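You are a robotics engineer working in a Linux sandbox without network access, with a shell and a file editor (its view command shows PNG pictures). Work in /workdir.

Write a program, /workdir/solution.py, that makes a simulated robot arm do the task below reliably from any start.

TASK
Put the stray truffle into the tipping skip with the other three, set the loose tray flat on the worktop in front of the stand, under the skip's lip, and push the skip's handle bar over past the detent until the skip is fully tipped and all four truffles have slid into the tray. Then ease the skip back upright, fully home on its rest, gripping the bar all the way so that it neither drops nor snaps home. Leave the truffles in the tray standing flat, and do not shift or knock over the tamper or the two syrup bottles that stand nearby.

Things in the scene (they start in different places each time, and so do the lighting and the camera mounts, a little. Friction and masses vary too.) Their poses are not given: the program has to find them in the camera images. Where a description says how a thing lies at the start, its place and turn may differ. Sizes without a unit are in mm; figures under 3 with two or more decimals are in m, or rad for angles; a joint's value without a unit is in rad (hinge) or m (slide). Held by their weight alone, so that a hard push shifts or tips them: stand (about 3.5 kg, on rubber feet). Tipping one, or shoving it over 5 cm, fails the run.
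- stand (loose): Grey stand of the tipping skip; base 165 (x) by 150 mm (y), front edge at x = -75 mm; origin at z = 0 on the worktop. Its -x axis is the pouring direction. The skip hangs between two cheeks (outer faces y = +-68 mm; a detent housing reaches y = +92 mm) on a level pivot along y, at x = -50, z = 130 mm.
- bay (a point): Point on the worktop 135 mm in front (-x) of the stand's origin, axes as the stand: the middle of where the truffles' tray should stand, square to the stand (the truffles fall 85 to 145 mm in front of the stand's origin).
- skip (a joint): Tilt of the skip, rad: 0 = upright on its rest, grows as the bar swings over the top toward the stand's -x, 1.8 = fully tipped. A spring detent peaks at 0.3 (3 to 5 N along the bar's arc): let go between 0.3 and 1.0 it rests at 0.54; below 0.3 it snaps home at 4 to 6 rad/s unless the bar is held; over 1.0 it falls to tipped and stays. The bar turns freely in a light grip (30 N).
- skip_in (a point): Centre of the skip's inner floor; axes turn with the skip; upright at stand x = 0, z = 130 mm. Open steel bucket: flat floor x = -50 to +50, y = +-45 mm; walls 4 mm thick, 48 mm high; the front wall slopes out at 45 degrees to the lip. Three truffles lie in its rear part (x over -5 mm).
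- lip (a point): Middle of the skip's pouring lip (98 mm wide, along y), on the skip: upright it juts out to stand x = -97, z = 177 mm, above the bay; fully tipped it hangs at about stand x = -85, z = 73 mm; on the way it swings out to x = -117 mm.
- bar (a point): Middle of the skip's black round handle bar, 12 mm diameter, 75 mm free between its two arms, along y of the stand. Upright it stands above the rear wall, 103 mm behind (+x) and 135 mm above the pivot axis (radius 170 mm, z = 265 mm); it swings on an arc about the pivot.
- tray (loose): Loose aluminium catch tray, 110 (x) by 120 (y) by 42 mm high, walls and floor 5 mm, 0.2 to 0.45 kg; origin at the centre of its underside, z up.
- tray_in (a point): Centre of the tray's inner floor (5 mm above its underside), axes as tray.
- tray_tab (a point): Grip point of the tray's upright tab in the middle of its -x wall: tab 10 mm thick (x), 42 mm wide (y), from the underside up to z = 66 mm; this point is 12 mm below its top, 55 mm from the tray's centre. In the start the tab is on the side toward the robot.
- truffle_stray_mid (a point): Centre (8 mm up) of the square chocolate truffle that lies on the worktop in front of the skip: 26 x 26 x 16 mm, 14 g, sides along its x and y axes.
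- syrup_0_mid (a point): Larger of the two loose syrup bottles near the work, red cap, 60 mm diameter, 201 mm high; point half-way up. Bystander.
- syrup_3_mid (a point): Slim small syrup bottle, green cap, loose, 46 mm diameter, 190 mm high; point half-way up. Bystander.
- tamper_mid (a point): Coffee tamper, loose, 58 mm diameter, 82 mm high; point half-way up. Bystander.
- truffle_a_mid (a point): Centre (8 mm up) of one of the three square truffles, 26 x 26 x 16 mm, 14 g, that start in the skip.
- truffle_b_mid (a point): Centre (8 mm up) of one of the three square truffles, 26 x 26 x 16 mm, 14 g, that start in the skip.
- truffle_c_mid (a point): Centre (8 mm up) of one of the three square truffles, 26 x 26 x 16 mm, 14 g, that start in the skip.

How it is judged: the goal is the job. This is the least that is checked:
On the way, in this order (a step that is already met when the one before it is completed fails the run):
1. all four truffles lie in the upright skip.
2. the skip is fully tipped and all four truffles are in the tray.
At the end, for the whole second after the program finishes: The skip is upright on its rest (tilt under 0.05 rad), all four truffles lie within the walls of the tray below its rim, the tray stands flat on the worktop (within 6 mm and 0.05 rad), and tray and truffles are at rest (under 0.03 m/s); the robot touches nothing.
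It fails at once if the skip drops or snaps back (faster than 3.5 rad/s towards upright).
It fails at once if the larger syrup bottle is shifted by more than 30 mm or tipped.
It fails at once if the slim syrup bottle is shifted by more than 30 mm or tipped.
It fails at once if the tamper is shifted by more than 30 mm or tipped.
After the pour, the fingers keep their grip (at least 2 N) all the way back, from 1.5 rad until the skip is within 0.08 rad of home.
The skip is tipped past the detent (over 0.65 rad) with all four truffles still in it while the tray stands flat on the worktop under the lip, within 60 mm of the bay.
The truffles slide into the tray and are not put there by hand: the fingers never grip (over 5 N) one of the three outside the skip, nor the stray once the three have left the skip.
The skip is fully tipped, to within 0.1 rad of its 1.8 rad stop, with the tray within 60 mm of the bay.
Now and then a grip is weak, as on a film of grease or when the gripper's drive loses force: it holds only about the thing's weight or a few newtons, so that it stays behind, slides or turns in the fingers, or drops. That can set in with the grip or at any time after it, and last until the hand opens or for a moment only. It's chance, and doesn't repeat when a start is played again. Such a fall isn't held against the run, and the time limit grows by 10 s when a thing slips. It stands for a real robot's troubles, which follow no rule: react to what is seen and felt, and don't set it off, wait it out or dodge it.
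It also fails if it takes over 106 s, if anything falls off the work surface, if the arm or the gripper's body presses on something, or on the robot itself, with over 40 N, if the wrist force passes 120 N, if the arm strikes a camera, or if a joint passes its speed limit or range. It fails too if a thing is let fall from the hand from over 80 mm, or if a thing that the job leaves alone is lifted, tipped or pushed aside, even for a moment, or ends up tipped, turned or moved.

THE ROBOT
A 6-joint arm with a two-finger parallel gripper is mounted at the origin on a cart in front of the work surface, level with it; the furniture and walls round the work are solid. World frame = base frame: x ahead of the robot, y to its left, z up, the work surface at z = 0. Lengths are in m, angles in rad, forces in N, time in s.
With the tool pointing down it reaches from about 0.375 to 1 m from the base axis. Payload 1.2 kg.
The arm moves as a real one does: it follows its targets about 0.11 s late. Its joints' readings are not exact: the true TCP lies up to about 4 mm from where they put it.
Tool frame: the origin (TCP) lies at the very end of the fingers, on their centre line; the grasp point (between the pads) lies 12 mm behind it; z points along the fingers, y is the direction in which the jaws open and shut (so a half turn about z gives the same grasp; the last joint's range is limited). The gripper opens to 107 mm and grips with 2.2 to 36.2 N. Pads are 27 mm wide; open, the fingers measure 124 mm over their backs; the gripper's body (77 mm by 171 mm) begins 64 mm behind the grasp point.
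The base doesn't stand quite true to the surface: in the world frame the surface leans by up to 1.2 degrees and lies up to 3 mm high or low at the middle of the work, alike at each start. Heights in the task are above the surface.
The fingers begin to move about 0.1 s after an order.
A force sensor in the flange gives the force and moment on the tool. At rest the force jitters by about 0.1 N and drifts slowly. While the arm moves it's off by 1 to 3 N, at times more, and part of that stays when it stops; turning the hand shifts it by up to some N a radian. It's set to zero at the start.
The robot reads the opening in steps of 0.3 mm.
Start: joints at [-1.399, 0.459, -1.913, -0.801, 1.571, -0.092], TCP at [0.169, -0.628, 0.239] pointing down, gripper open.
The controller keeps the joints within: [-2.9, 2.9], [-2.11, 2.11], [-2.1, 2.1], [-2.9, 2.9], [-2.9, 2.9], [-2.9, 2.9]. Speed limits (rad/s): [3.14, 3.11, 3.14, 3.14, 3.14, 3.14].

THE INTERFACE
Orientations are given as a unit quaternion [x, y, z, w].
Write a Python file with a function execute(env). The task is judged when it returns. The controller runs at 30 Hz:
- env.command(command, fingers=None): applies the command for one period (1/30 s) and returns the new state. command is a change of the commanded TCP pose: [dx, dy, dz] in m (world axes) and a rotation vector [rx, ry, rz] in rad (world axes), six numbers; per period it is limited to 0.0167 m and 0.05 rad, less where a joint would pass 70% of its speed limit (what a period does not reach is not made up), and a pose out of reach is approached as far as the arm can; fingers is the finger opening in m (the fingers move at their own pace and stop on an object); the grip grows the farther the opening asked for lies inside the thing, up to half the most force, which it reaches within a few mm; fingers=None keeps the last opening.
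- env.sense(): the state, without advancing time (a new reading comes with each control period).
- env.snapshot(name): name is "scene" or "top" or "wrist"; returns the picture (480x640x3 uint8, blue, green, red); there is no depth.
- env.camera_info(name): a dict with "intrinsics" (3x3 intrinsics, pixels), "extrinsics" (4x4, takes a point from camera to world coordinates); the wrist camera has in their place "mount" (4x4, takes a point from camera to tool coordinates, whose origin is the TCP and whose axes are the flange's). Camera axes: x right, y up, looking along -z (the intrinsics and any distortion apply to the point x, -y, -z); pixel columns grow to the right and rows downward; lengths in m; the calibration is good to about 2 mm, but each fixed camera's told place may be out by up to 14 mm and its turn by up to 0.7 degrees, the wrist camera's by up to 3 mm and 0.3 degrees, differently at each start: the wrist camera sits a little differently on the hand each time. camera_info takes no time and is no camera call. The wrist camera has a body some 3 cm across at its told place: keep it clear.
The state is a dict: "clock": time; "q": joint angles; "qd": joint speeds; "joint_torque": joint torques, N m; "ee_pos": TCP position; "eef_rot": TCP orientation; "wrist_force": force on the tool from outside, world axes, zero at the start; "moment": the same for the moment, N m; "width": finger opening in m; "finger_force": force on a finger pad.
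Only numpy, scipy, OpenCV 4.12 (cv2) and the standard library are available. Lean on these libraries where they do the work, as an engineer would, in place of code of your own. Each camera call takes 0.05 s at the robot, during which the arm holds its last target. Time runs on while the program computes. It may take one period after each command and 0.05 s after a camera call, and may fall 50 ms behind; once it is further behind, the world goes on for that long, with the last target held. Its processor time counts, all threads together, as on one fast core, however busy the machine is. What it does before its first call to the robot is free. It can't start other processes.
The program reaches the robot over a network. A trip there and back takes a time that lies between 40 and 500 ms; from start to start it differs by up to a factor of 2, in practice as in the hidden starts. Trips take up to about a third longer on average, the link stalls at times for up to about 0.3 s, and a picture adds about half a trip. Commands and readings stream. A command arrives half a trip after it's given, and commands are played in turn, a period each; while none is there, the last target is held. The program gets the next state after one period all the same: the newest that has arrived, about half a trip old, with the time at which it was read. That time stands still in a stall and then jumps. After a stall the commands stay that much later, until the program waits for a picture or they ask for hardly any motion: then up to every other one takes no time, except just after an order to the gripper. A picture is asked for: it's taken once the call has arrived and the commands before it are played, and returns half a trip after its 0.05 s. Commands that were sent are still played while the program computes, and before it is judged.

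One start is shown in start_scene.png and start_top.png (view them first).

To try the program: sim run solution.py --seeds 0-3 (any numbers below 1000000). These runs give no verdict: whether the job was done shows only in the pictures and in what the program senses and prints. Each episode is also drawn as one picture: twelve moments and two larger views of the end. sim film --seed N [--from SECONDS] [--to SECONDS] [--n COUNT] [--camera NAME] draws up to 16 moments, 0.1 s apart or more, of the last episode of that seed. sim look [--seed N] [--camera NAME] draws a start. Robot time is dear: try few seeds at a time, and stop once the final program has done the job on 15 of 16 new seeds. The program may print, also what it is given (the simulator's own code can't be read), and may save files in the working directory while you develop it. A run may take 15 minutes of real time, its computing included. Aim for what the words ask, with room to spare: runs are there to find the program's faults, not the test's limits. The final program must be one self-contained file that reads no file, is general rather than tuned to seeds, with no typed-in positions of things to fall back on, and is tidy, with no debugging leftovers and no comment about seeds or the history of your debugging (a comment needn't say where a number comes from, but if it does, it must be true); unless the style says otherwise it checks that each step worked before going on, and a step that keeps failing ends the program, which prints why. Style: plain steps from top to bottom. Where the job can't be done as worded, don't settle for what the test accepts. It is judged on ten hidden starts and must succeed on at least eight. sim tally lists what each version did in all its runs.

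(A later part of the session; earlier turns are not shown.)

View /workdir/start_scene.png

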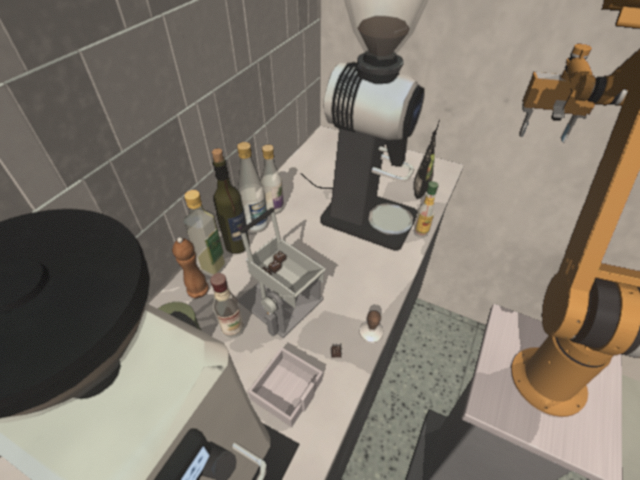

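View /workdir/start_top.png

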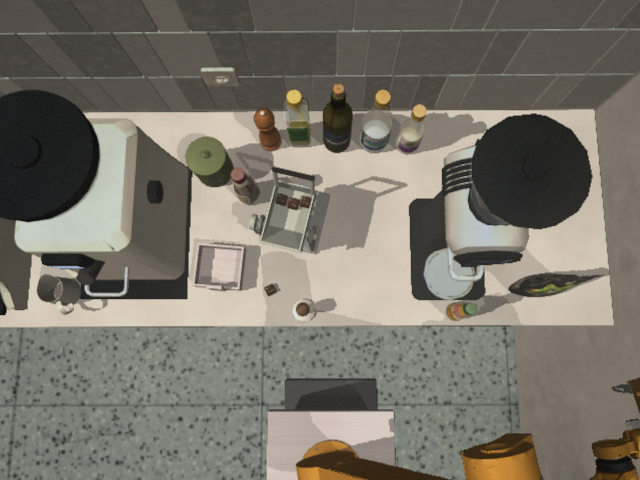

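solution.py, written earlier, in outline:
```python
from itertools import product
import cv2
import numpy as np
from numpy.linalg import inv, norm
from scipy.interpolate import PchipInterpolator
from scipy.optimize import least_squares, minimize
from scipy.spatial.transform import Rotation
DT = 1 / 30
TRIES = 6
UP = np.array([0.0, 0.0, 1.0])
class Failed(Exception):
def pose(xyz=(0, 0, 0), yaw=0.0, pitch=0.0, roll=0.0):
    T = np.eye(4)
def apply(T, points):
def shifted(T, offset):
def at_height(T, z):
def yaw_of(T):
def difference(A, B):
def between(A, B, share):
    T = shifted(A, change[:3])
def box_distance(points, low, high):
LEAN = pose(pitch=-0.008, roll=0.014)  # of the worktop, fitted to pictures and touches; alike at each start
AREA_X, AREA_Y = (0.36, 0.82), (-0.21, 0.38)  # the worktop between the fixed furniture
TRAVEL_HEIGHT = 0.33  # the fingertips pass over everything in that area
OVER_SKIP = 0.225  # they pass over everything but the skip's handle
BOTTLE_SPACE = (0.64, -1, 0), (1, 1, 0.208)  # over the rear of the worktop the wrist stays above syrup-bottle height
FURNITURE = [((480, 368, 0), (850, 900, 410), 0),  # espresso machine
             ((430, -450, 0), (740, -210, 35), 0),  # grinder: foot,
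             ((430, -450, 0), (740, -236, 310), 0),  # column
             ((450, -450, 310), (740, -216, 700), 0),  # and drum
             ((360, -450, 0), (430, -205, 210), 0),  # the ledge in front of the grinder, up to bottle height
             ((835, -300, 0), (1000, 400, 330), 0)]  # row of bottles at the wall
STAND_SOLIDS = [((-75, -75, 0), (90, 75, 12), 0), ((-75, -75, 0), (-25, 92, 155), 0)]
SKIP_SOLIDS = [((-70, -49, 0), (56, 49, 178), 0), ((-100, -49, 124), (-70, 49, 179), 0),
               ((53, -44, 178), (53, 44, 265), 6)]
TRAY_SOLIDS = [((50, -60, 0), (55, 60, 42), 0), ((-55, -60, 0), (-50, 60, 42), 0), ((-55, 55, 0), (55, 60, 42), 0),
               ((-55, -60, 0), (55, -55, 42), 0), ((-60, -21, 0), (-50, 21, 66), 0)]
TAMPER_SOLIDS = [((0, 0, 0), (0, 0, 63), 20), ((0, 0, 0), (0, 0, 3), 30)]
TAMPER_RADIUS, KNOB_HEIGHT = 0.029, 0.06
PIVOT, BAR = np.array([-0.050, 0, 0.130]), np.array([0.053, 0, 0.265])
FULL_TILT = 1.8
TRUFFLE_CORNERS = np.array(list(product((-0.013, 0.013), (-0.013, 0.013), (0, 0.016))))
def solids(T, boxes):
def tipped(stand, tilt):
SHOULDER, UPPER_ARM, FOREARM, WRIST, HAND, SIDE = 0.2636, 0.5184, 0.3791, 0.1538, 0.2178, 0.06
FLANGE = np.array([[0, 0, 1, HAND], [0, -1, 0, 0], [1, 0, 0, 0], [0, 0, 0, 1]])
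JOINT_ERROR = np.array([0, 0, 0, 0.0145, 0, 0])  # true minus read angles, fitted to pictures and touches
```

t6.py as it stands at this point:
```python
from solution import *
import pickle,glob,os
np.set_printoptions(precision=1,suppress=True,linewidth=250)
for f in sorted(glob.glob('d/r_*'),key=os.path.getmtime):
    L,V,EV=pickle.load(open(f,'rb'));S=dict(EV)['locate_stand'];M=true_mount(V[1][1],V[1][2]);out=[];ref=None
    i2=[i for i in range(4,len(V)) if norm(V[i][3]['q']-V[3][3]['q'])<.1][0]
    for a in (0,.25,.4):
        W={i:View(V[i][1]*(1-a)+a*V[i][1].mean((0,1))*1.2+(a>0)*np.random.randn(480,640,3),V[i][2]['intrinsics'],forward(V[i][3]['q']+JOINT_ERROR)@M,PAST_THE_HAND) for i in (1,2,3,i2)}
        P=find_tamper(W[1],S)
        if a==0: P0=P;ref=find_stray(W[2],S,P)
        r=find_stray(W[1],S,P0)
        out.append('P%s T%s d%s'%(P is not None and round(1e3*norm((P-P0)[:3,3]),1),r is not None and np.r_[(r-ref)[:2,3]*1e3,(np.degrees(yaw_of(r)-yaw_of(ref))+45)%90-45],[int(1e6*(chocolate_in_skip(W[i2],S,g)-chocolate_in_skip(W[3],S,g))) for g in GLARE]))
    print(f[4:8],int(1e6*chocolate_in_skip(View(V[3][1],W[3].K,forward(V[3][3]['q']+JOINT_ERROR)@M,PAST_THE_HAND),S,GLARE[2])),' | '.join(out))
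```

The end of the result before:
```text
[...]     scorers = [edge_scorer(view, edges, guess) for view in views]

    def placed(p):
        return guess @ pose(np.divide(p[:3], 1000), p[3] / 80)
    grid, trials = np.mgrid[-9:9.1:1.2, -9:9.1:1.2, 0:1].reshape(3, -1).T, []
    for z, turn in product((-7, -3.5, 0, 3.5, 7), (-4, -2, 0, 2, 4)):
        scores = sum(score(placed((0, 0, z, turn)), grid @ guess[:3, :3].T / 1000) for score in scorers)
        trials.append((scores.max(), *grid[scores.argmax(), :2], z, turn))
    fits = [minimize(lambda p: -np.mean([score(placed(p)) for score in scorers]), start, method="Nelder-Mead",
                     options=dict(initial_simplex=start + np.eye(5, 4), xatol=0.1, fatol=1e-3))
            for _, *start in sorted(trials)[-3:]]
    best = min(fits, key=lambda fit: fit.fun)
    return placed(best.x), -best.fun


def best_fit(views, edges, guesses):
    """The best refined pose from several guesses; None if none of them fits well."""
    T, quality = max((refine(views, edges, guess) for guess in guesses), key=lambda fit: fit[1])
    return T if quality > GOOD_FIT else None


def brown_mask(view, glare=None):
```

```bash
cd /workdir && sed -i 's/ref=find_stray(W\[2\],S,P)/ref=find_stray(W[1],S,P)/' t6.py && python3 t6.py | tail -3; md5sum solution.py; sim run solution.py --seeds 301-302
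```

```text
f373 2241 P0.0 T[0. 0. 0.] d[-30, -154, 384] | P0.5 T[ 0.3 -1.   0.8] d[0, 0, -14] | P0.6 T[  2.2  -4.8 -16. ] d[0, 0, -3]
9783 6339 P0.0 T[0. 0. 0.] d[733, 1697, 1305] | P2.5 T[-0.2  1.3  6.1] d[526, 642, 1566] | P2.5 T[-0.   0.8  7.5] d[50, 50, 1489]
3edd 2393 P0.0 T[0. 0. 0.] d[808, 693, 755] | P0.4 T[ 0.3 -0.2  0.8] d[236, 1019, 706] | P0.1 T[ 0.6 -0.5  0.8] d[40, 40, 717]
578570d9c04f62e618784c7d0dfc9a6e  solution.py
seed 301: ran (63.68 s, 2.39 s of it while the program computed)
  peaks (forces smoothed over 0.04 s; joint_speed as a share of its limit): {'wrist_N': 11.48, 'joint_speed': 0.47}
  printed:
    The stray truffle is in the skip.
    The tray stands under the lip.
    The truffles are in the tray and the skip is home.
seed 302: ran (65.18 s, 2.83 s of it while the program computed)
  peaks (forces smoothed over 0.04 s; joint_speed as a share of its limit): {'wrist_N': 10.53, 'joint_speed': 0.52}
  printed:
    The stray truffle is in the skip.
    The tray stands under the lip.
    The truffles are in the tray and the skip is home.
seed 301 drawn, picture: /workdir/pics/film_43_301.png
seed 302 drawn, picture: /workdir/pics/film_43_302.png
2 run
```

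```bash
cd /workdir && cat ends.py; sim run solution.py --seeds 400-403; python3 ends.py 400 403
```

View /workdir/m.png

View /workdir/pics/film_43_301.png

```text
import cv2,numpy as np,glob,sys
O=[]
for s in range(int(sys.argv[1]),int(sys.argv[2])+1):
    im=cv2.imread(sorted(glob.glob(f'pics/film_*_{s}.png'))[-1]);z=lambda x,y:cv2.resize(im[y+70:y+210,x+80:x+220],(270,270),interpolation=cv2.INTER_CUBIC)
    o=cv2.convertScaleAbs(np.hstack([z(0,0),z(900,450),im[725:995,110:570]]),alpha=1.25);cv2.putText(o,str(s),(5,25),0,.8,(0,0,255),2);O.append(o)
cv2.imwrite('m.png',np.vstack([np.hstack(O[i:i+2]) for i in range(0,len(O),2)]))
seed 400: ran (64.5 s, 3.01 s of it while the program computed)
  peaks (forces smoothed over 0.04 s; joint_speed as a share of its limit): {'wrist_N': 11.52, 'joint_speed': 0.47}
  printed:
    The stray truffle is in the skip.
    The tray stands under the lip.
    The truffles are in the tray and the skip is home.
seed 401: ran (64.7 s, 3.27 s of it while the program computed)
  peaks (forces smoothed over 0.04 s; joint_speed as a share of its limit): {'wrist_N': 10.83, 'joint_speed': 0.46}
  printed:
    The stray truffle is in the skip.
    The tray stands under the lip.
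    The truffles are in the tray and the skip is home.
seed 402: ran (62.65 s, 2.82 s of it while the program computed)
  peaks (forces smoothed over 0.04 s; joint_speed as a share of its limit): {'wrist_N': 11.11, 'joint_speed': 0.47}
  printed:
    The stray truffle is in the skip.
    The tray stands under the lip.
    The truffles are in the tray and the skip is home.
seed 403: ran (63.59 s, 3.12 s of it while the program computed)
  peaks (forces smoothed over 0.04 s; joint_speed as a share of its limit): {'wrist_N': 11.08, 'joint_speed': 0.47}
  printed:
    The stray truffle is in the skip.
    The tray stands under the lip.
    The truffles are in the tray and the skip is home.
seed 400 drawn, picture: /workdir/pics/film_47_400.png
seed 401 drawn, picture: /workdir/pics/film_47_401.png
seed 402 drawn, picture: /workdir/pics/film_47_402.png
seed 403 drawn, picture: /workdir/pics/film_47_403.png
4 run
```

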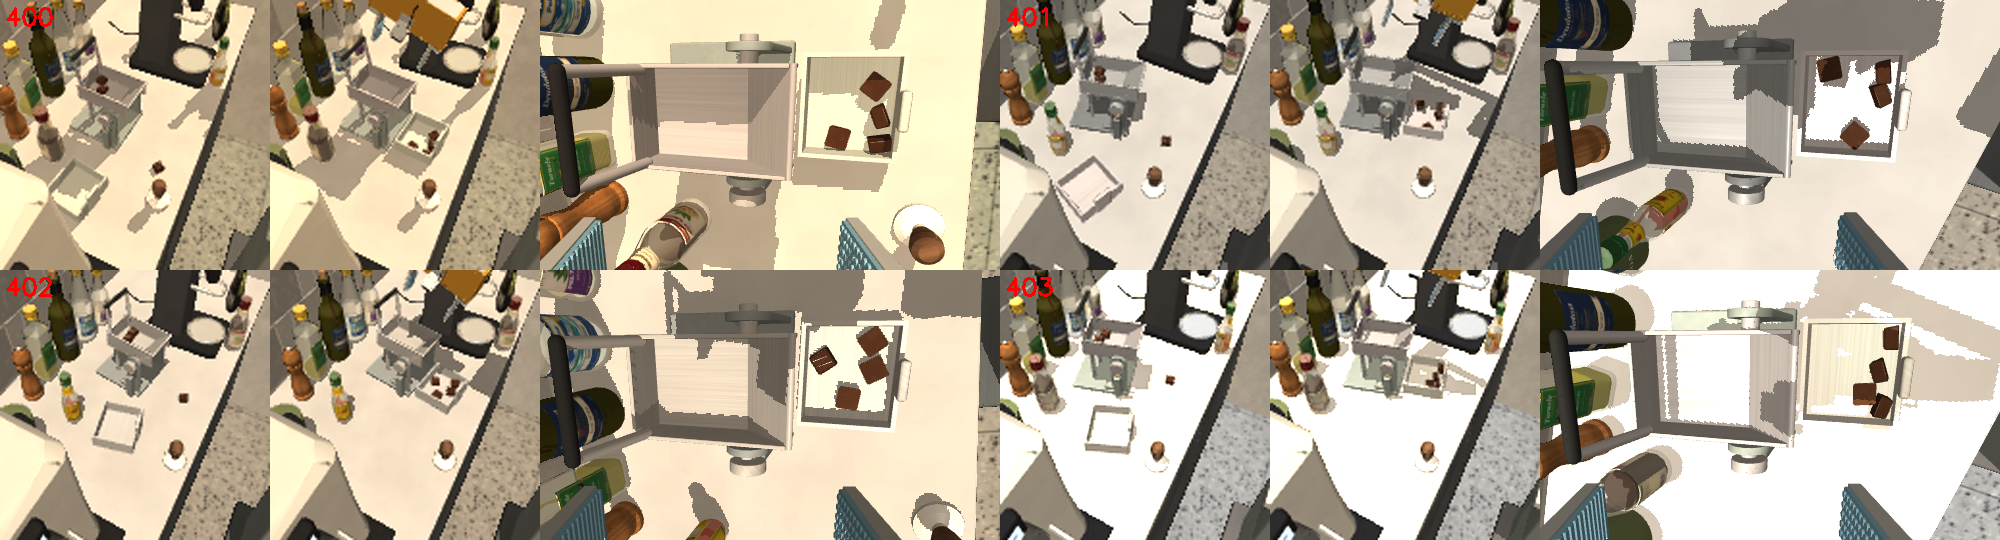

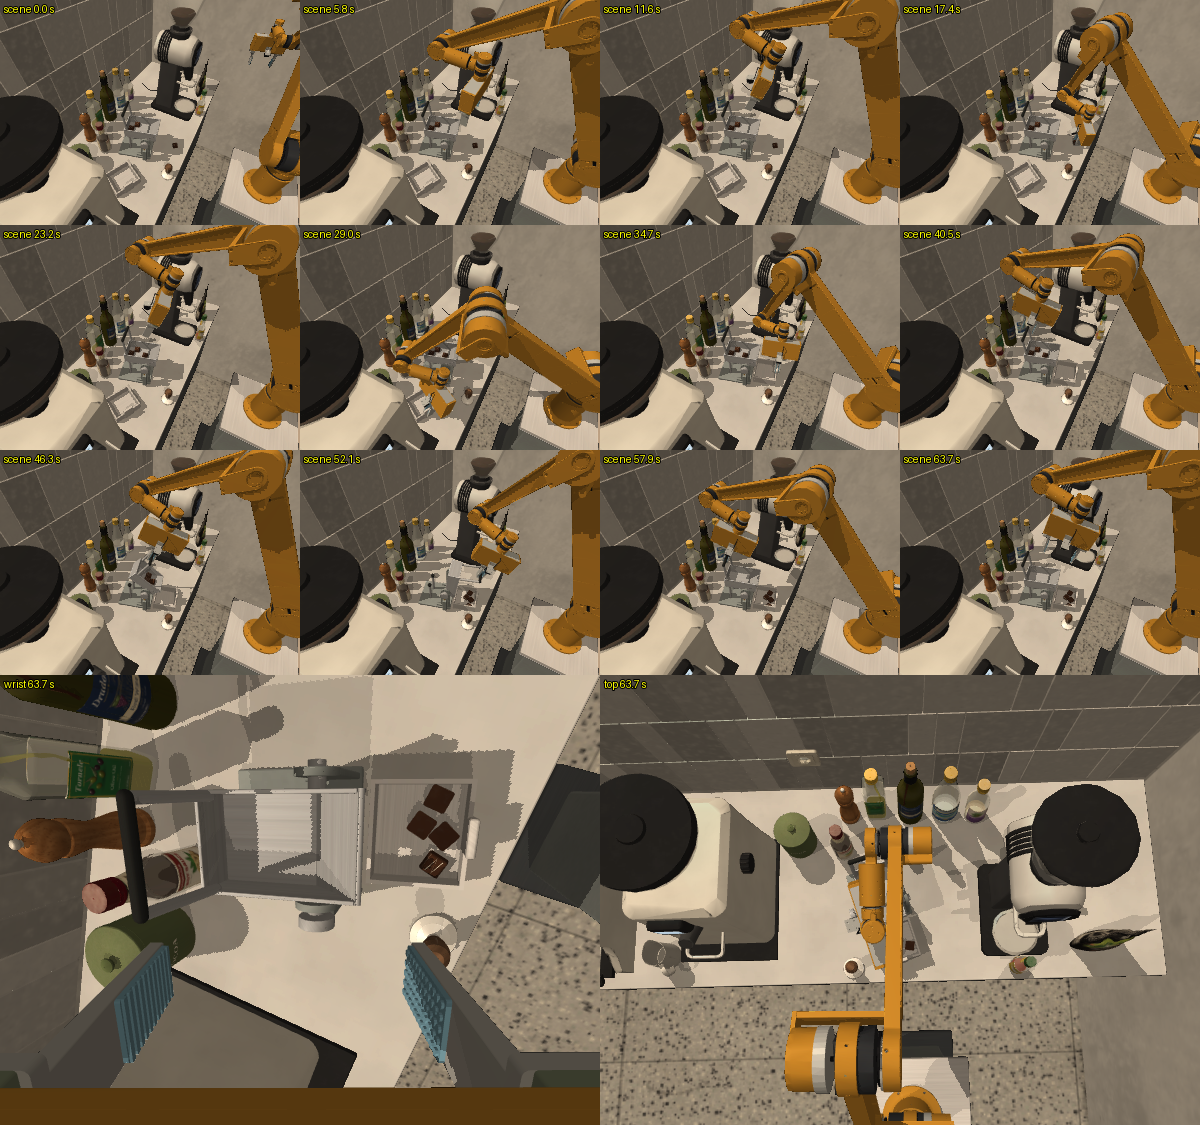

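```bash
cd /workdir && sim run solution.py --seeds 404-407 | grep -v drawn; python3 ends.py 404 407
```

View /workdir/m.png

```text
seed 404: ran (67.01 s, 3.53 s of it while the program computed)
  peaks (forces smoothed over 0.04 s; joint_speed as a share of its limit): {'wrist_N': 12.99, 'joint_speed': 0.51}
  printed:
    The stray truffle is in the skip.
    The tray stands under the lip.
    The truffles are in the tray and the skip is home.
seed 405: ran (75.16 s, 6.32 s of it while the program computed)
  peaks (forces smoothed over 0.04 s; joint_speed as a share of its limit): {'wrist_N': 10.59, 'joint_speed': 0.48}
  printed:
    The stray truffle is in the skip.
    The tray is not under the lip yet; taking a new grip.
    The tray stands under the lip.
    The truffles are in the tray and the skip is home.
seed 406: ran (63.27 s, 3.68 s of it while the program computed)
  peaks (forces smoothed over 0.04 s; joint_speed as a share of its limit): {'wrist_N': 11.36, 'joint_speed': 0.48}
  printed:
    The stray truffle is in the skip.
    The tray stands under the lip.
    The truffles are in the tray and the skip is home.
seed 407: ran (67.58 s, 3.04 s of it while the program computed)
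  peaks (forces smoothed over 0.04 s; joint_speed as a share of its limit): {'wrist_N': 11.58, 'joint_speed': 0.44}
  printed:
    The stray truffle is in the skip.
    The tray stands under the lip.
    The truffles are in the tray and the skip is home.
4 run
```

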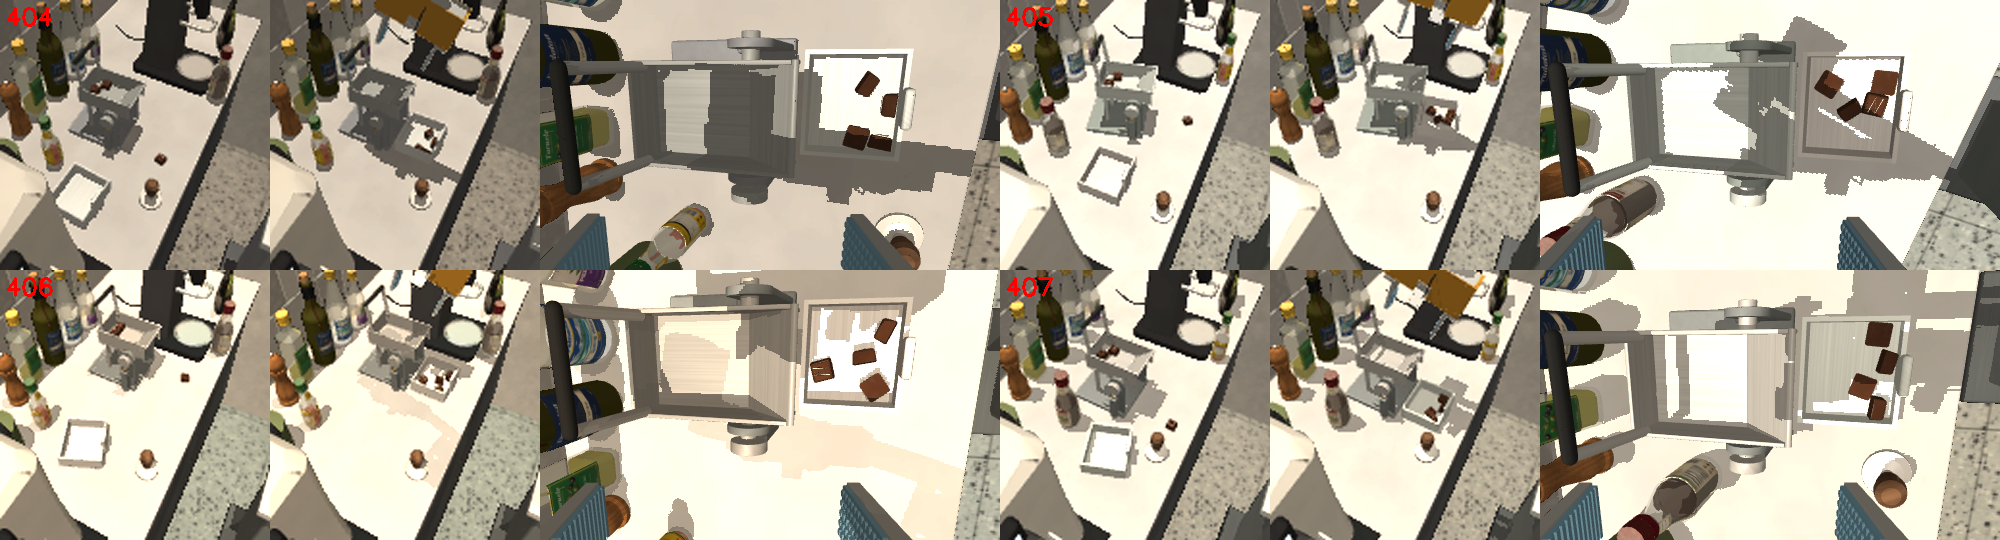

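```bash
cd /workdir && sim run solution.py --seeds 408-411 | grep -v drawn; python3 ends.py 408 411
```

View /workdir/m.png

```text
seed 408: ran (60.48 s, 2.67 s of it while the program computed)
  peaks (forces smoothed over 0.04 s; joint_speed as a share of its limit): {'wrist_N': 10.88, 'joint_speed': 0.51}
  printed:
    The stray truffle is in the skip.
    The tray stands under the lip.
    The truffles are in the tray and the skip is home.
seed 409: ran (62.72 s, 2.54 s of it while the program computed)
  peaks (forces smoothed over 0.04 s; joint_speed as a share of its limit): {'wrist_N': 11.08, 'joint_speed': 0.48}
  printed:
    The stray truffle is in the skip.
    The tray stands under the lip.
    The truffles are in the tray and the skip is home.
seed 410: ran (28.64 s, 2.09 s of it while the program computed)
  peaks (forces smoothed over 0.04 s; joint_speed as a share of its limit): {'wrist_N': 12.58, 'joint_speed': 0.51}
  printed:
    The stray truffle is in the skip.
    Stopped: the tamper stands where the tray has to go.
seed 411: ran (73.18 s, 2.93 s of it while the program computed)
  peaks (forces smoothed over 0.04 s; joint_speed as a share of its limit): {'wrist_N': 10.19, 'joint_speed': 0.48}
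  printed:
    The stray truffle is not in the skip yet; picking it again.
    The stray truffle is in the skip.
    The tray stands under the lip.
    The truffles are in the tray and the skip is home.
4 run
```

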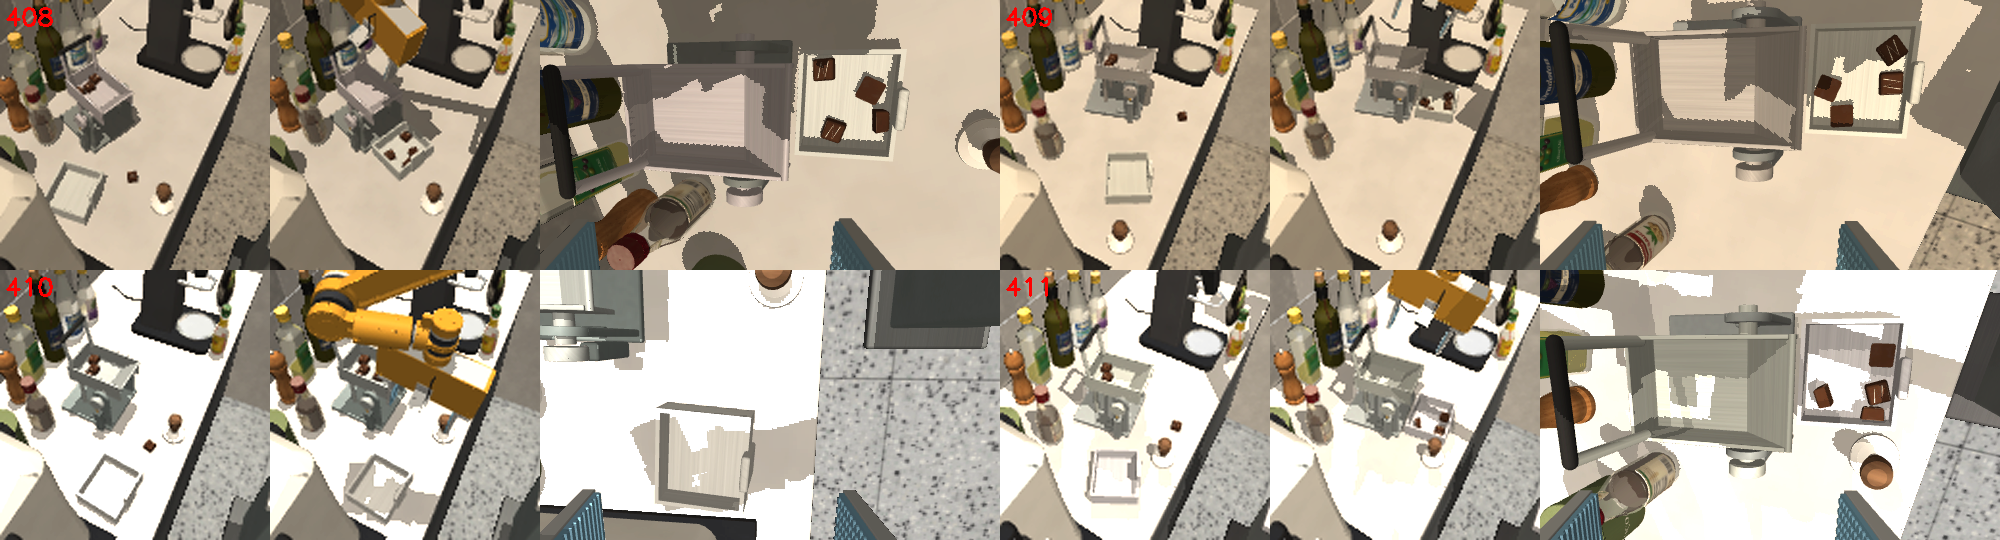

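```bash
cd /workdir && cat run.sh wrap.py off.py; bash run.sh 410 | tail -12; sim look --seed 410 --camera top
```

```text
cd /workdir; cat solution.py wrap.py > dev.py; sim run dev.py --seeds $1

import pickle as _pk, hashlib as _h, functools as _ft
_exec=execute
def execute(env):
    np.set_printoptions(precision=4,suppress=True,linewidth=220)
    L=[];V=[];EV=[];stack=['']
    class W:
        def command(s,c,f=None):
            st=env.command(c,f);L.append((stack[-1],st,getattr(W,'h',None) and (W.h.tilt,W.h.give.copy(),W.h.rest.copy())));return st
        def sense(s): return env.sense()
        def camera_info(s,n): return env.camera_info(n)
        def snapshot(s,n):
            im=env.snapshot(n);V.append((n,im,env.camera_info(n),env.sense()));return im
    def fmt(r):
        if isinstance(r,tuple): return ' | '.join(fmt(x) for x in r)
        if isinstance(r,np.ndarray) and r.shape==(4,4): return '%s y%.3f z%s'%(r[:3,3],yaw_of(r),r[:2,2].round(2))
        if isinstance(r,list): return '%d legs to %s'%(len(r),r[-1][-1])
        if isinstance(r,float): return '%.5f'%r
        return '' if isinstance(r,View) else str(r)
    def trace(f,name,show):
        def g(*a,**k):
            stack.append(name)
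            if name=='take': W.h=a[0]
            try: r=f(*a,**k)
            finally: stack.pop()
            if show==1 or (show==2 and not r): print('%.1f'%env.sense()['clock'],name,fmt(r))
            if name in('locate_stand','find_tamper','locate_tray','place_tray'): EV.append((name,r[0] if isinstance(r,tuple) else r))
            return r
        return g
    G=globals();saved=[]
    for n in 'locate_stand find_tamper find_stray locate_tray plan_carry place_tray chocolate_in_skip skip_tilt'.split(): saved.append((None,n,G[n]));G[n]=trace(G[n],n,n!='place_tray')
    for c,n,sh in((Robot,'approach',2),(Robot,'grip',0),(Robot,'open_fingers',0),(Handle,'take',0),(Handle,'swing',2)): saved.append((c,n,getattr(c,n)));setattr(c,n,trace(getattr(c,n),n,sh))
    try: _exec(W())
    finally:
        for c,n,f in saved: G.__setitem__(n,f) if c is None else setattr(c,n,f)
        D=dict(EV)
        if 'place_tray' in D: print('spot',spot_of(D['locate_stand'],D['place_tray']),'tamper',spot_of(D['locate_stand'],D['find_tamper']))
        h=_h.md5(V[0][2]['extrinsics'].tobytes()).hexdigest()[:4];print('log',h)
        _pk.dump((L,V,EV),open('/workdir/d/r_%s.pkl'%h,'wb'))
# kinematic dry run on random layouts: no robot, ideal vision
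import solution as m,sys,io,contextlib,time
from solution import *
np.set_printoptions(precision=3,suppress=True,linewidth=200)
import pickle;LAY=pickle.load(open('d/lay.pkl','rb'))
def layout(r):
    while 1:
        S=pose((r.uniform(.62,.68),r.uniform(-.07,.1),.004))@LEAN@pose(yaw=r.uniform(-.35,.35))
        on=lambda x,y,a:tray_at(S,spot_of(S,pose((x,y,0),a)))
        T=on(r.uniform(.46,.62),r.uniform(.18,.3),r.uniform(-.5,.5));P=on(r.uniform(.4,.46),r.uniform(.08,.2),0)
        R=S@pose((r.uniform(-.21,-.18),r.uniform(-.06,.06),0),r.uniform(-.8,.8))
        t,p,c=(spot_of(S,x) for x in(T,P,R))
        if from_tray(t,STAND_OUTLINE).min()>.02 and tamper_gap(t,p[:2])>.015 and norm((p-c)[:2])>.065 and from_tray(t,c[:2])[0]>.03 and norm((p-BAY)[:2])>.08: return S,T,P,R
def run(seed):
    S,T,P,R=LAY[seed];W=dict(T=T,ph='start',w=.107,n=0,worst={},hops=[],dq=0)
    class Env:
        q=joints_for(OVERVIEW)-JOINT_ERROR
        def sense(s): return dict(q=s.q,qd=np.zeros(6),wrist_force=np.zeros(3),width=W['w'],finger_force=18)
        def command(s,c,f):
            assert norm(c[:3])<.0167 and norm(c[3:])<.05,(W['ph'],c)
            q=joints_for(rb.target)-JOINT_ERROR;W['dq']=max(W['dq'],abs(q-s.q).max());s.q=q;W['n']+=1
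            if f is not None: W['w']=max(f,.023 if W['ph']=='truffle' else .011)
            if W['n']%2==0 and norm(c)>1e-6:
                ob=solids(P,TAMPER_SOLIDS)+solids(S,STAND_SOLIDS)+solids(tipped(S,W['h'].tilt) if 'h' in W else S,SKIP_SOLIDS)+solids(pose(),[((690,150,0),(780,280,204),0)])
                fp=m.FINGER_POINTS;loc=apply(inv(S),rb.target[:3,3])
                if (W['ph']=='truffle' and abs(loc[0]+.036)<.012) or 'h' in W: m.FINGER_POINTS=fp[:0]
                d=clearance(rb.target,ob);m.FINGER_POINTS=fp
                if d<W['worst'].get(W['ph'],(.004,))[0]: W['worst'][W['ph']]=(round(d,3),loc,q)
            return s.sense()
    rb=Robot(Env());rb.look=lambda T:rb.move(T);msg='';t=time.time()
    try:
        for l in(ALONG_SKIP,INTO_SKIP): rb.look(viewpoint(S,l))
        W['ph']='truffle';m.find_stray=lambda *a:None
        lay_in_skip(rb,S,pick_truffle(rb,S,P,R,solids(S,STAND_SOLIDS+SKIP_SOLIDS)+solids(T,TRAY_SOLIDS)+solids(P,TAMPER_SOLIDS)));rb.look(viewpoint(S,INTO_SKIP))
        W['ph']='tray';m.search=lambda *a:W['T'];m.refine=lambda *a:(W['T'],1)
        def pc(*a):
            t=time.time();h,r=plan_carry(*a);W['T']=tray_at(S,r[-1][-1][:3]);W['hops'].append('%s%.2f/y%.3f/%.1fs'%('LH'[len(r)>2],h[1,2],r[-1][-1][1],time.time()-t));return h,r
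        m.plan_carry=pc
        with contextlib.redirect_stdout(io.StringIO()): place_tray(rb,S,P,locate_tray(rb,S,None))
        W['ph']='bar';h=W['h']=Handle(rb,S,0);tip_and_return(rb,h);h.let_go();h.tilt=0;rb.look(viewpoint(S,ALONG_SKIP))
    except (Failed,AssertionError) as e: msg='FAIL %s S%s %.2f T%s %.2f P%s'%(e,S[:2,3],yaw_of(S),T[:2,3],yaw_of(T),P[:2,3])
    return '%d %s margin %.3f dq %.3f %s %s'%(seed,W['hops'],catch_margin(spot_of(S,W['T'])),W['dq'],W['worst'] or '',msg)
if __name__=='__main__':
    from multiprocessing import Pool
    for l in Pool(4).imap(run,[int(a) for a in sys.argv[1:]] or LAY): print(l)
    14.5 find_stray [0.4553 0.145  0.0027] y-0.224 z[-0.01 -0.01]
    The stray truffle is not in the skip yet; picking it again.
    22.1 find_stray [0.4539 0.1443 0.0026] y-0.289 z[-0.01 -0.01]
    24.7 find_stray [0.4532 0.1411 0.0026] y-0.325 z[-0.01 -0.01]
    34.7 chocolate_in_skip 0.00276
    34.7 chocolate_in_skip 0.00212
    The stray truffle is in the skip.
    37.4 locate_tray [0.491  0.2844 0.0059] y-0.086 z[-0.01 -0.01]
    Stopped: the tamper stands where the tray has to go.
    log 8361
seed 410 drawn, picture: /workdir/pics/film_56_410.png
1 run
picture: /workdir/pics/look_169.png
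```

```bash
cd /workdir && cat > t8.py <<'E'
from solution import *
import pickle
np.set_printoptions(precision=3,suppress=True,linewidth=200)
L,V,EV=pickle.load(open('d/r_8361.pkl','rb'));D=dict(EV);S=D['locate_stand']
print(S[:3,3],yaw_of(S),D['find_tamper'][:3,3],spot_of(S,D['find_tamper']),spot_of(S,D['locate_tray']))
LAY=pickle.load(open('d/lay.pkl','rb'))
A=[(k,spot_of(s,p)[:2]) for k,(s,t,p,r) in LAY.items()]
for k,p in sorted(A,key=lambda a:abs(a[1][1]))[:22]:
    g=free_spots(p)[0];print(k,p,g,round(catch_margin(g),3))
cv2.imwrite('m.png',np.hstack([V[1][1],V[2][1]]))
E
python3 t8.py
```

View /workdir/m.png

```text
[0.636 0.071 0.003] -0.03293414993055945 [0.412 0.084 0.001] [-0.224  0.006 -0.   ] [-0.152  0.208 -0.053]
28 [-0.275 -0.002] [-0.139  0.     0.   ] 0.016
Traceback (most recent call last):
  File "/workdir/t8.py", line 9, in <module>
    g=free_spots(p)[0];print(k,p,g,round(catch_margin(g),3))
      ~~~~~~~~~~^^^
  File "/workdir/solution.py", line 728, in free_spots
    raise Failed("the tamper stands where the tray has to go")
solution.Failed: the tamper stands where the tray has to go
```

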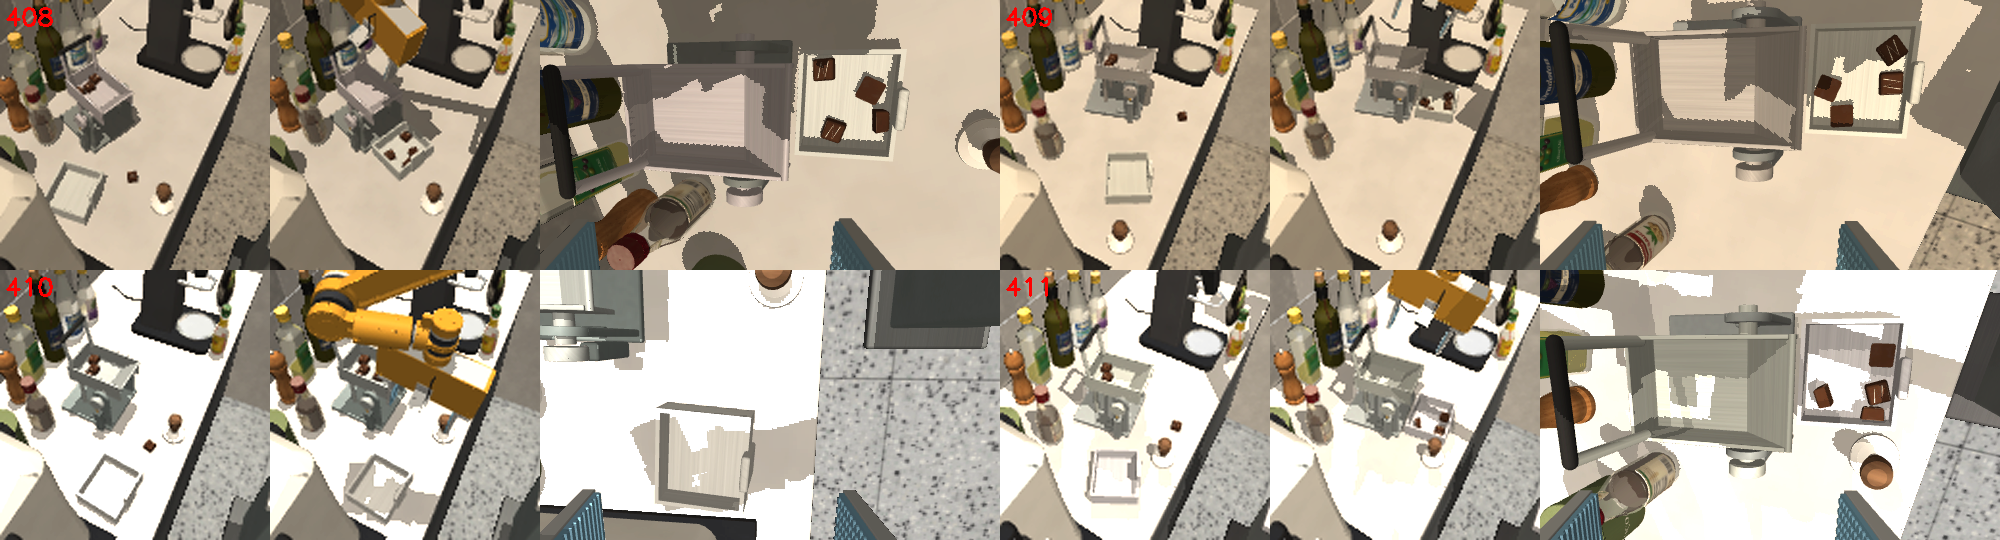

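```bash
cd /workdir && sim run solution.py --seeds 412-415 | grep -v drawn; python3 ends.py 412 415
```

View /workdir/m.png

```bash
cd /workdir && python3 off.py > off.txt; wc -l off.txt; grep FAIL off.txt; grep -E "margin (-|0.00[0-4])" off.txt | grep -v FAIL
```

```text
seed 412: ran (64.57 s, 3.21 s of it while the program computed)
  peaks (forces smoothed over 0.04 s; joint_speed as a share of its limit): {'wrist_N': 10.89, 'joint_speed': 0.47}
  printed:
    The stray truffle is in the skip.
    The tray stands under the lip.
    The truffles are in the tray and the skip is home.
seed 413: ran (64.24 s, 3.3 s of it while the program computed)
  peaks (forces smoothed over 0.04 s; joint_speed as a share of its limit): {'wrist_N': 10.82, 'joint_speed': 0.47}
  printed:
    The stray truffle is in the skip.
    The tray stands under the lip.
    The truffles are in the tray and the skip is home.
seed 414: ran (61.89 s, 2.88 s of it while the program computed)
  peaks (forces smoothed over 0.04 s; joint_speed as a share of its limit): {'wrist_N': 11.46, 'joint_speed': 0.47}
  printed:
    The stray truffle is in the skip.
    The tray stands under the lip.
    Stopped: a truffle missed the tray.
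seed 415: ran (66.67 s, 3.2 s of it while the program computed)
  peaks (forces smoothed over 0.04 s; joint_speed as a share of its limit): {'wrist_N': 12.07, 'joint_speed': 0.5}
  printed:
    The stray truffle is in the skip.
    The tray stands under the lip.
    The truffles are in the tray and the skip is home.
4 run
```

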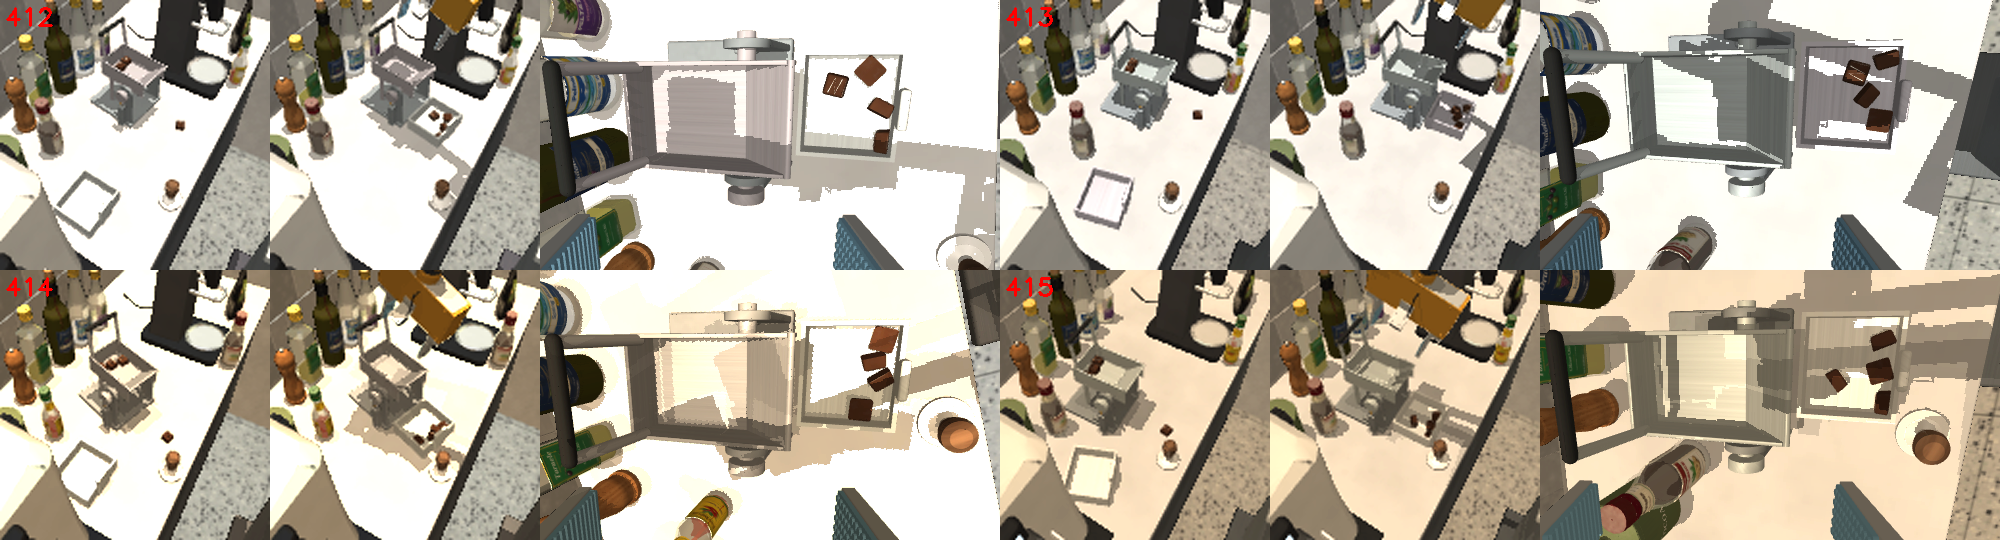

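```text
96 off.txt
86 [] margin -0.143 dq 0.042  FAIL the tamper stands where the tray has to go S[0.64  0.088] -0.08 T[0.51  0.275] -0.40 P[0.429 0.097]
3 ['H0.00/y-0.020/0.8s'] margin 0.003 dq 0.054
```

```bash
cd /workdir && cat > t9.py <<'E'
from solution import *
import pickle,glob
np.set_printoptions(precision=3,suppress=True,linewidth=200)
L,V,EV=pickle.load(open('d/r_3edd.pkl','rb'));D=dict(EV);S=D['locate_stand'];M=true_mount(V[1][1],V[1][2]);C=forward(V[-1][3]['q']+JOINT_ERROR)@M
tray=tray_at(S,(-.139,0,0));O=[]
for s in [*range(400,410),*range(411,416),300,301,302,303,304,305,306,307]:
    im=cv2.resize(cv2.imread(sorted(glob.glob(f'pics/film_*_{s}.png'))[-1])[675:1125,:600],(640,480),interpolation=cv2.INTER_CUBIC)
    v=View(im,V[-1][2]['intrinsics'],C,PAST_THE_HAND);w=np.percentile(im[...,1],80)
    def dark(o):
        m=cv2.fillConvexPoly(np.zeros((480,640),np.uint8),o,1);return round(np.median(im[...,1][m>0])/w,2),round(brown_mask(v)[m>0].mean(),2)
    print(s,int(1e6*brown_area(v,tray@pose(.02*UP),.055,.06,GLARE[-1])),[(spot_of(S,p)[:2],*map(float,dark(o))) for o,p in brown_things(v,S,.008,330e-6,1200e-6)])
    if s==414:
        o=im.copy();cv2.drawContours(o,cv2.findContours(brown_mask(v),1,1)[0],-1,(0,255,0));cv2.imwrite('m.png',np.hstack([im,o]))
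E
python3 t9.py
```

View /workdir/m.png

```text
400 2291 [(array([-0.184,  0.048]), 0.16, 0.96), (array([-0.135,  0.043]), 0.21, 0.95)]
401 2264 [(array([-0.155,  0.039]), 0.23, 0.97), (array([-0.12 , -0.039]), 0.1, 0.95)]
402 2613 [(array([-0.147,  0.031]), 0.23, 0.96), (array([-0.115, -0.014]), 0.2, 0.95)]
403 3236 [(array([-0.188, -0.04 ]), 0.14, 0.99)]
404 1825 [(array([-0.19 ,  0.002]), 0.21, 0.95), (array([-0.164, -0.021]), 0.21, 0.96)]
405 2452 [(array([-0.121, -0.021]), 0.15, 0.96)]
406 2017 [(array([-0.175,  0.016]), 0.22, 0.96), (array([-0.114, -0.002]), 0.22, 0.94), (array([-0.16 , -0.019]), 0.2, 0.96), (array([-0.18 , -0.048]), 0.22, 0.95)]
407 2262 []
408 2378 [(array([-0.13 ,  0.034]), 0.22, 0.95), (array([-0.183,  0.02 ]), 0.2, 0.98), (array([-0.168, -0.015]), 0.21, 0.96), (array([-0.114, -0.038]), 0.21, 0.98)]
409 2093 [(array([-0.189, -0.023]), 0.22, 0.98), (array([-0.186, -0.059]), 0.12, 0.97)]
411 2301 [(array([-0.118,  0.029]), 0.2, 0.97), (array([-0.18 , -0.021]), 0.14, 0.97)]
412 2060 [(array([-0.186,  0.045]), 0.14, 0.95), (array([-0.182,  0.005]), 0.22, 0.96), (array([-0.128, -0.02 ]), 0.21, 0.95), (array([-0.166, -0.036]), 0.22, 0.99)]
413 2227 [(array([-0.182, -0.048]), 0.11, 0.96)]
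414 7051 [(array([-0.162,  0.044]), 0.1, 0.97)]
415 1980 [(array([-0.186,  0.034]), 0.1, 0.96), (array([-0.132,  0.009]), 0.19, 0.95), (array([-0.179, -0.002]), 0.13, 0.95), (array([-0.179, -0.037]), 0.14, 0.94)]
300 2312 [(array([-0.179,  0.044]), 0.2, 0.94), (array([-0.161,  0.007]), 0.21, 0.97), (array([-0.175, -0.033]), 0.22, 0.97)]
301 2858 [(array([-0.164, -0.033]), 0.14, 0.96)]
302 3390 [(array([-0.161, -0.039]), 0.13, 0.98)]
303 2373 [(array([-0.183,  0.033]), 0.14, 0.99), (array([-0.116,  0.034]), 0.12, 0.96), (array([-0.185, -0.005]), 0.13, 0.98), (array([-0.161, -0.042]), 0.14, 0.96)]
304 2743 [(array([-0.141, -0.047]), 0.2, 0.96)]
305 2252 [(array([-0.15 ,  0.038]), 0.13, 0.96), (array([-0.171, -0.036]), 0.24, 0.96)]
306 2010 [(array([-0.181, -0.019]), 0.1, 0.96)]
307 2291 [(array([-0.185,  0.042]), 0.15, 0.95), (array([-0.135,  0.041]), 0.22, 0.97), (array([-0.178, -0.043]), 0.22, 0.88)]
```

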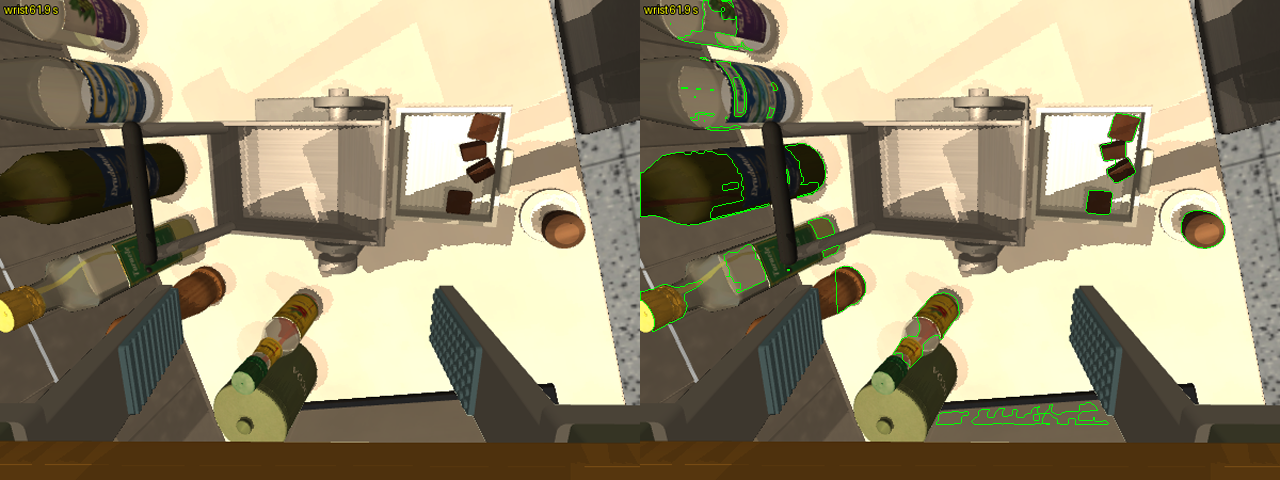

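```bash
cd /workdir && md5sum solution.py; bash run.sh 414 | tail -14
```

```text
578570d9c04f62e618784c7d0dfc9a6e  solution.py
    13.6 find_stray [0.3695 0.2228 0.0043] y0.193 z[-0.01 -0.01]
    23.3 chocolate_in_skip 0.00301
    23.3 chocolate_in_skip 0.00229
    The stray truffle is in the skip.
    26.3 locate_tray [0.5754 0.2756 0.0059] y-0.052 z[-0.01 -0.01]
    26.5 plan_carry [-0.055   0.0014  0.0381] y-1.571 z[0.  0.1] | 2 legs to [-0.139  0.     0.     0.015]
    The tray stands under the lip.
    60.8 skip_tilt 0.01000
    60.8 chocolate_in_skip 0.00000
    Stopped: a truffle missed the tray.
    spot [-0.1414 -0.0007 -0.0105] tamper [-0.2512  0.0538  0.    ]
    log 2340
seed 414 drawn, picture: /workdir/pics/film_61_414.png
1 run
```

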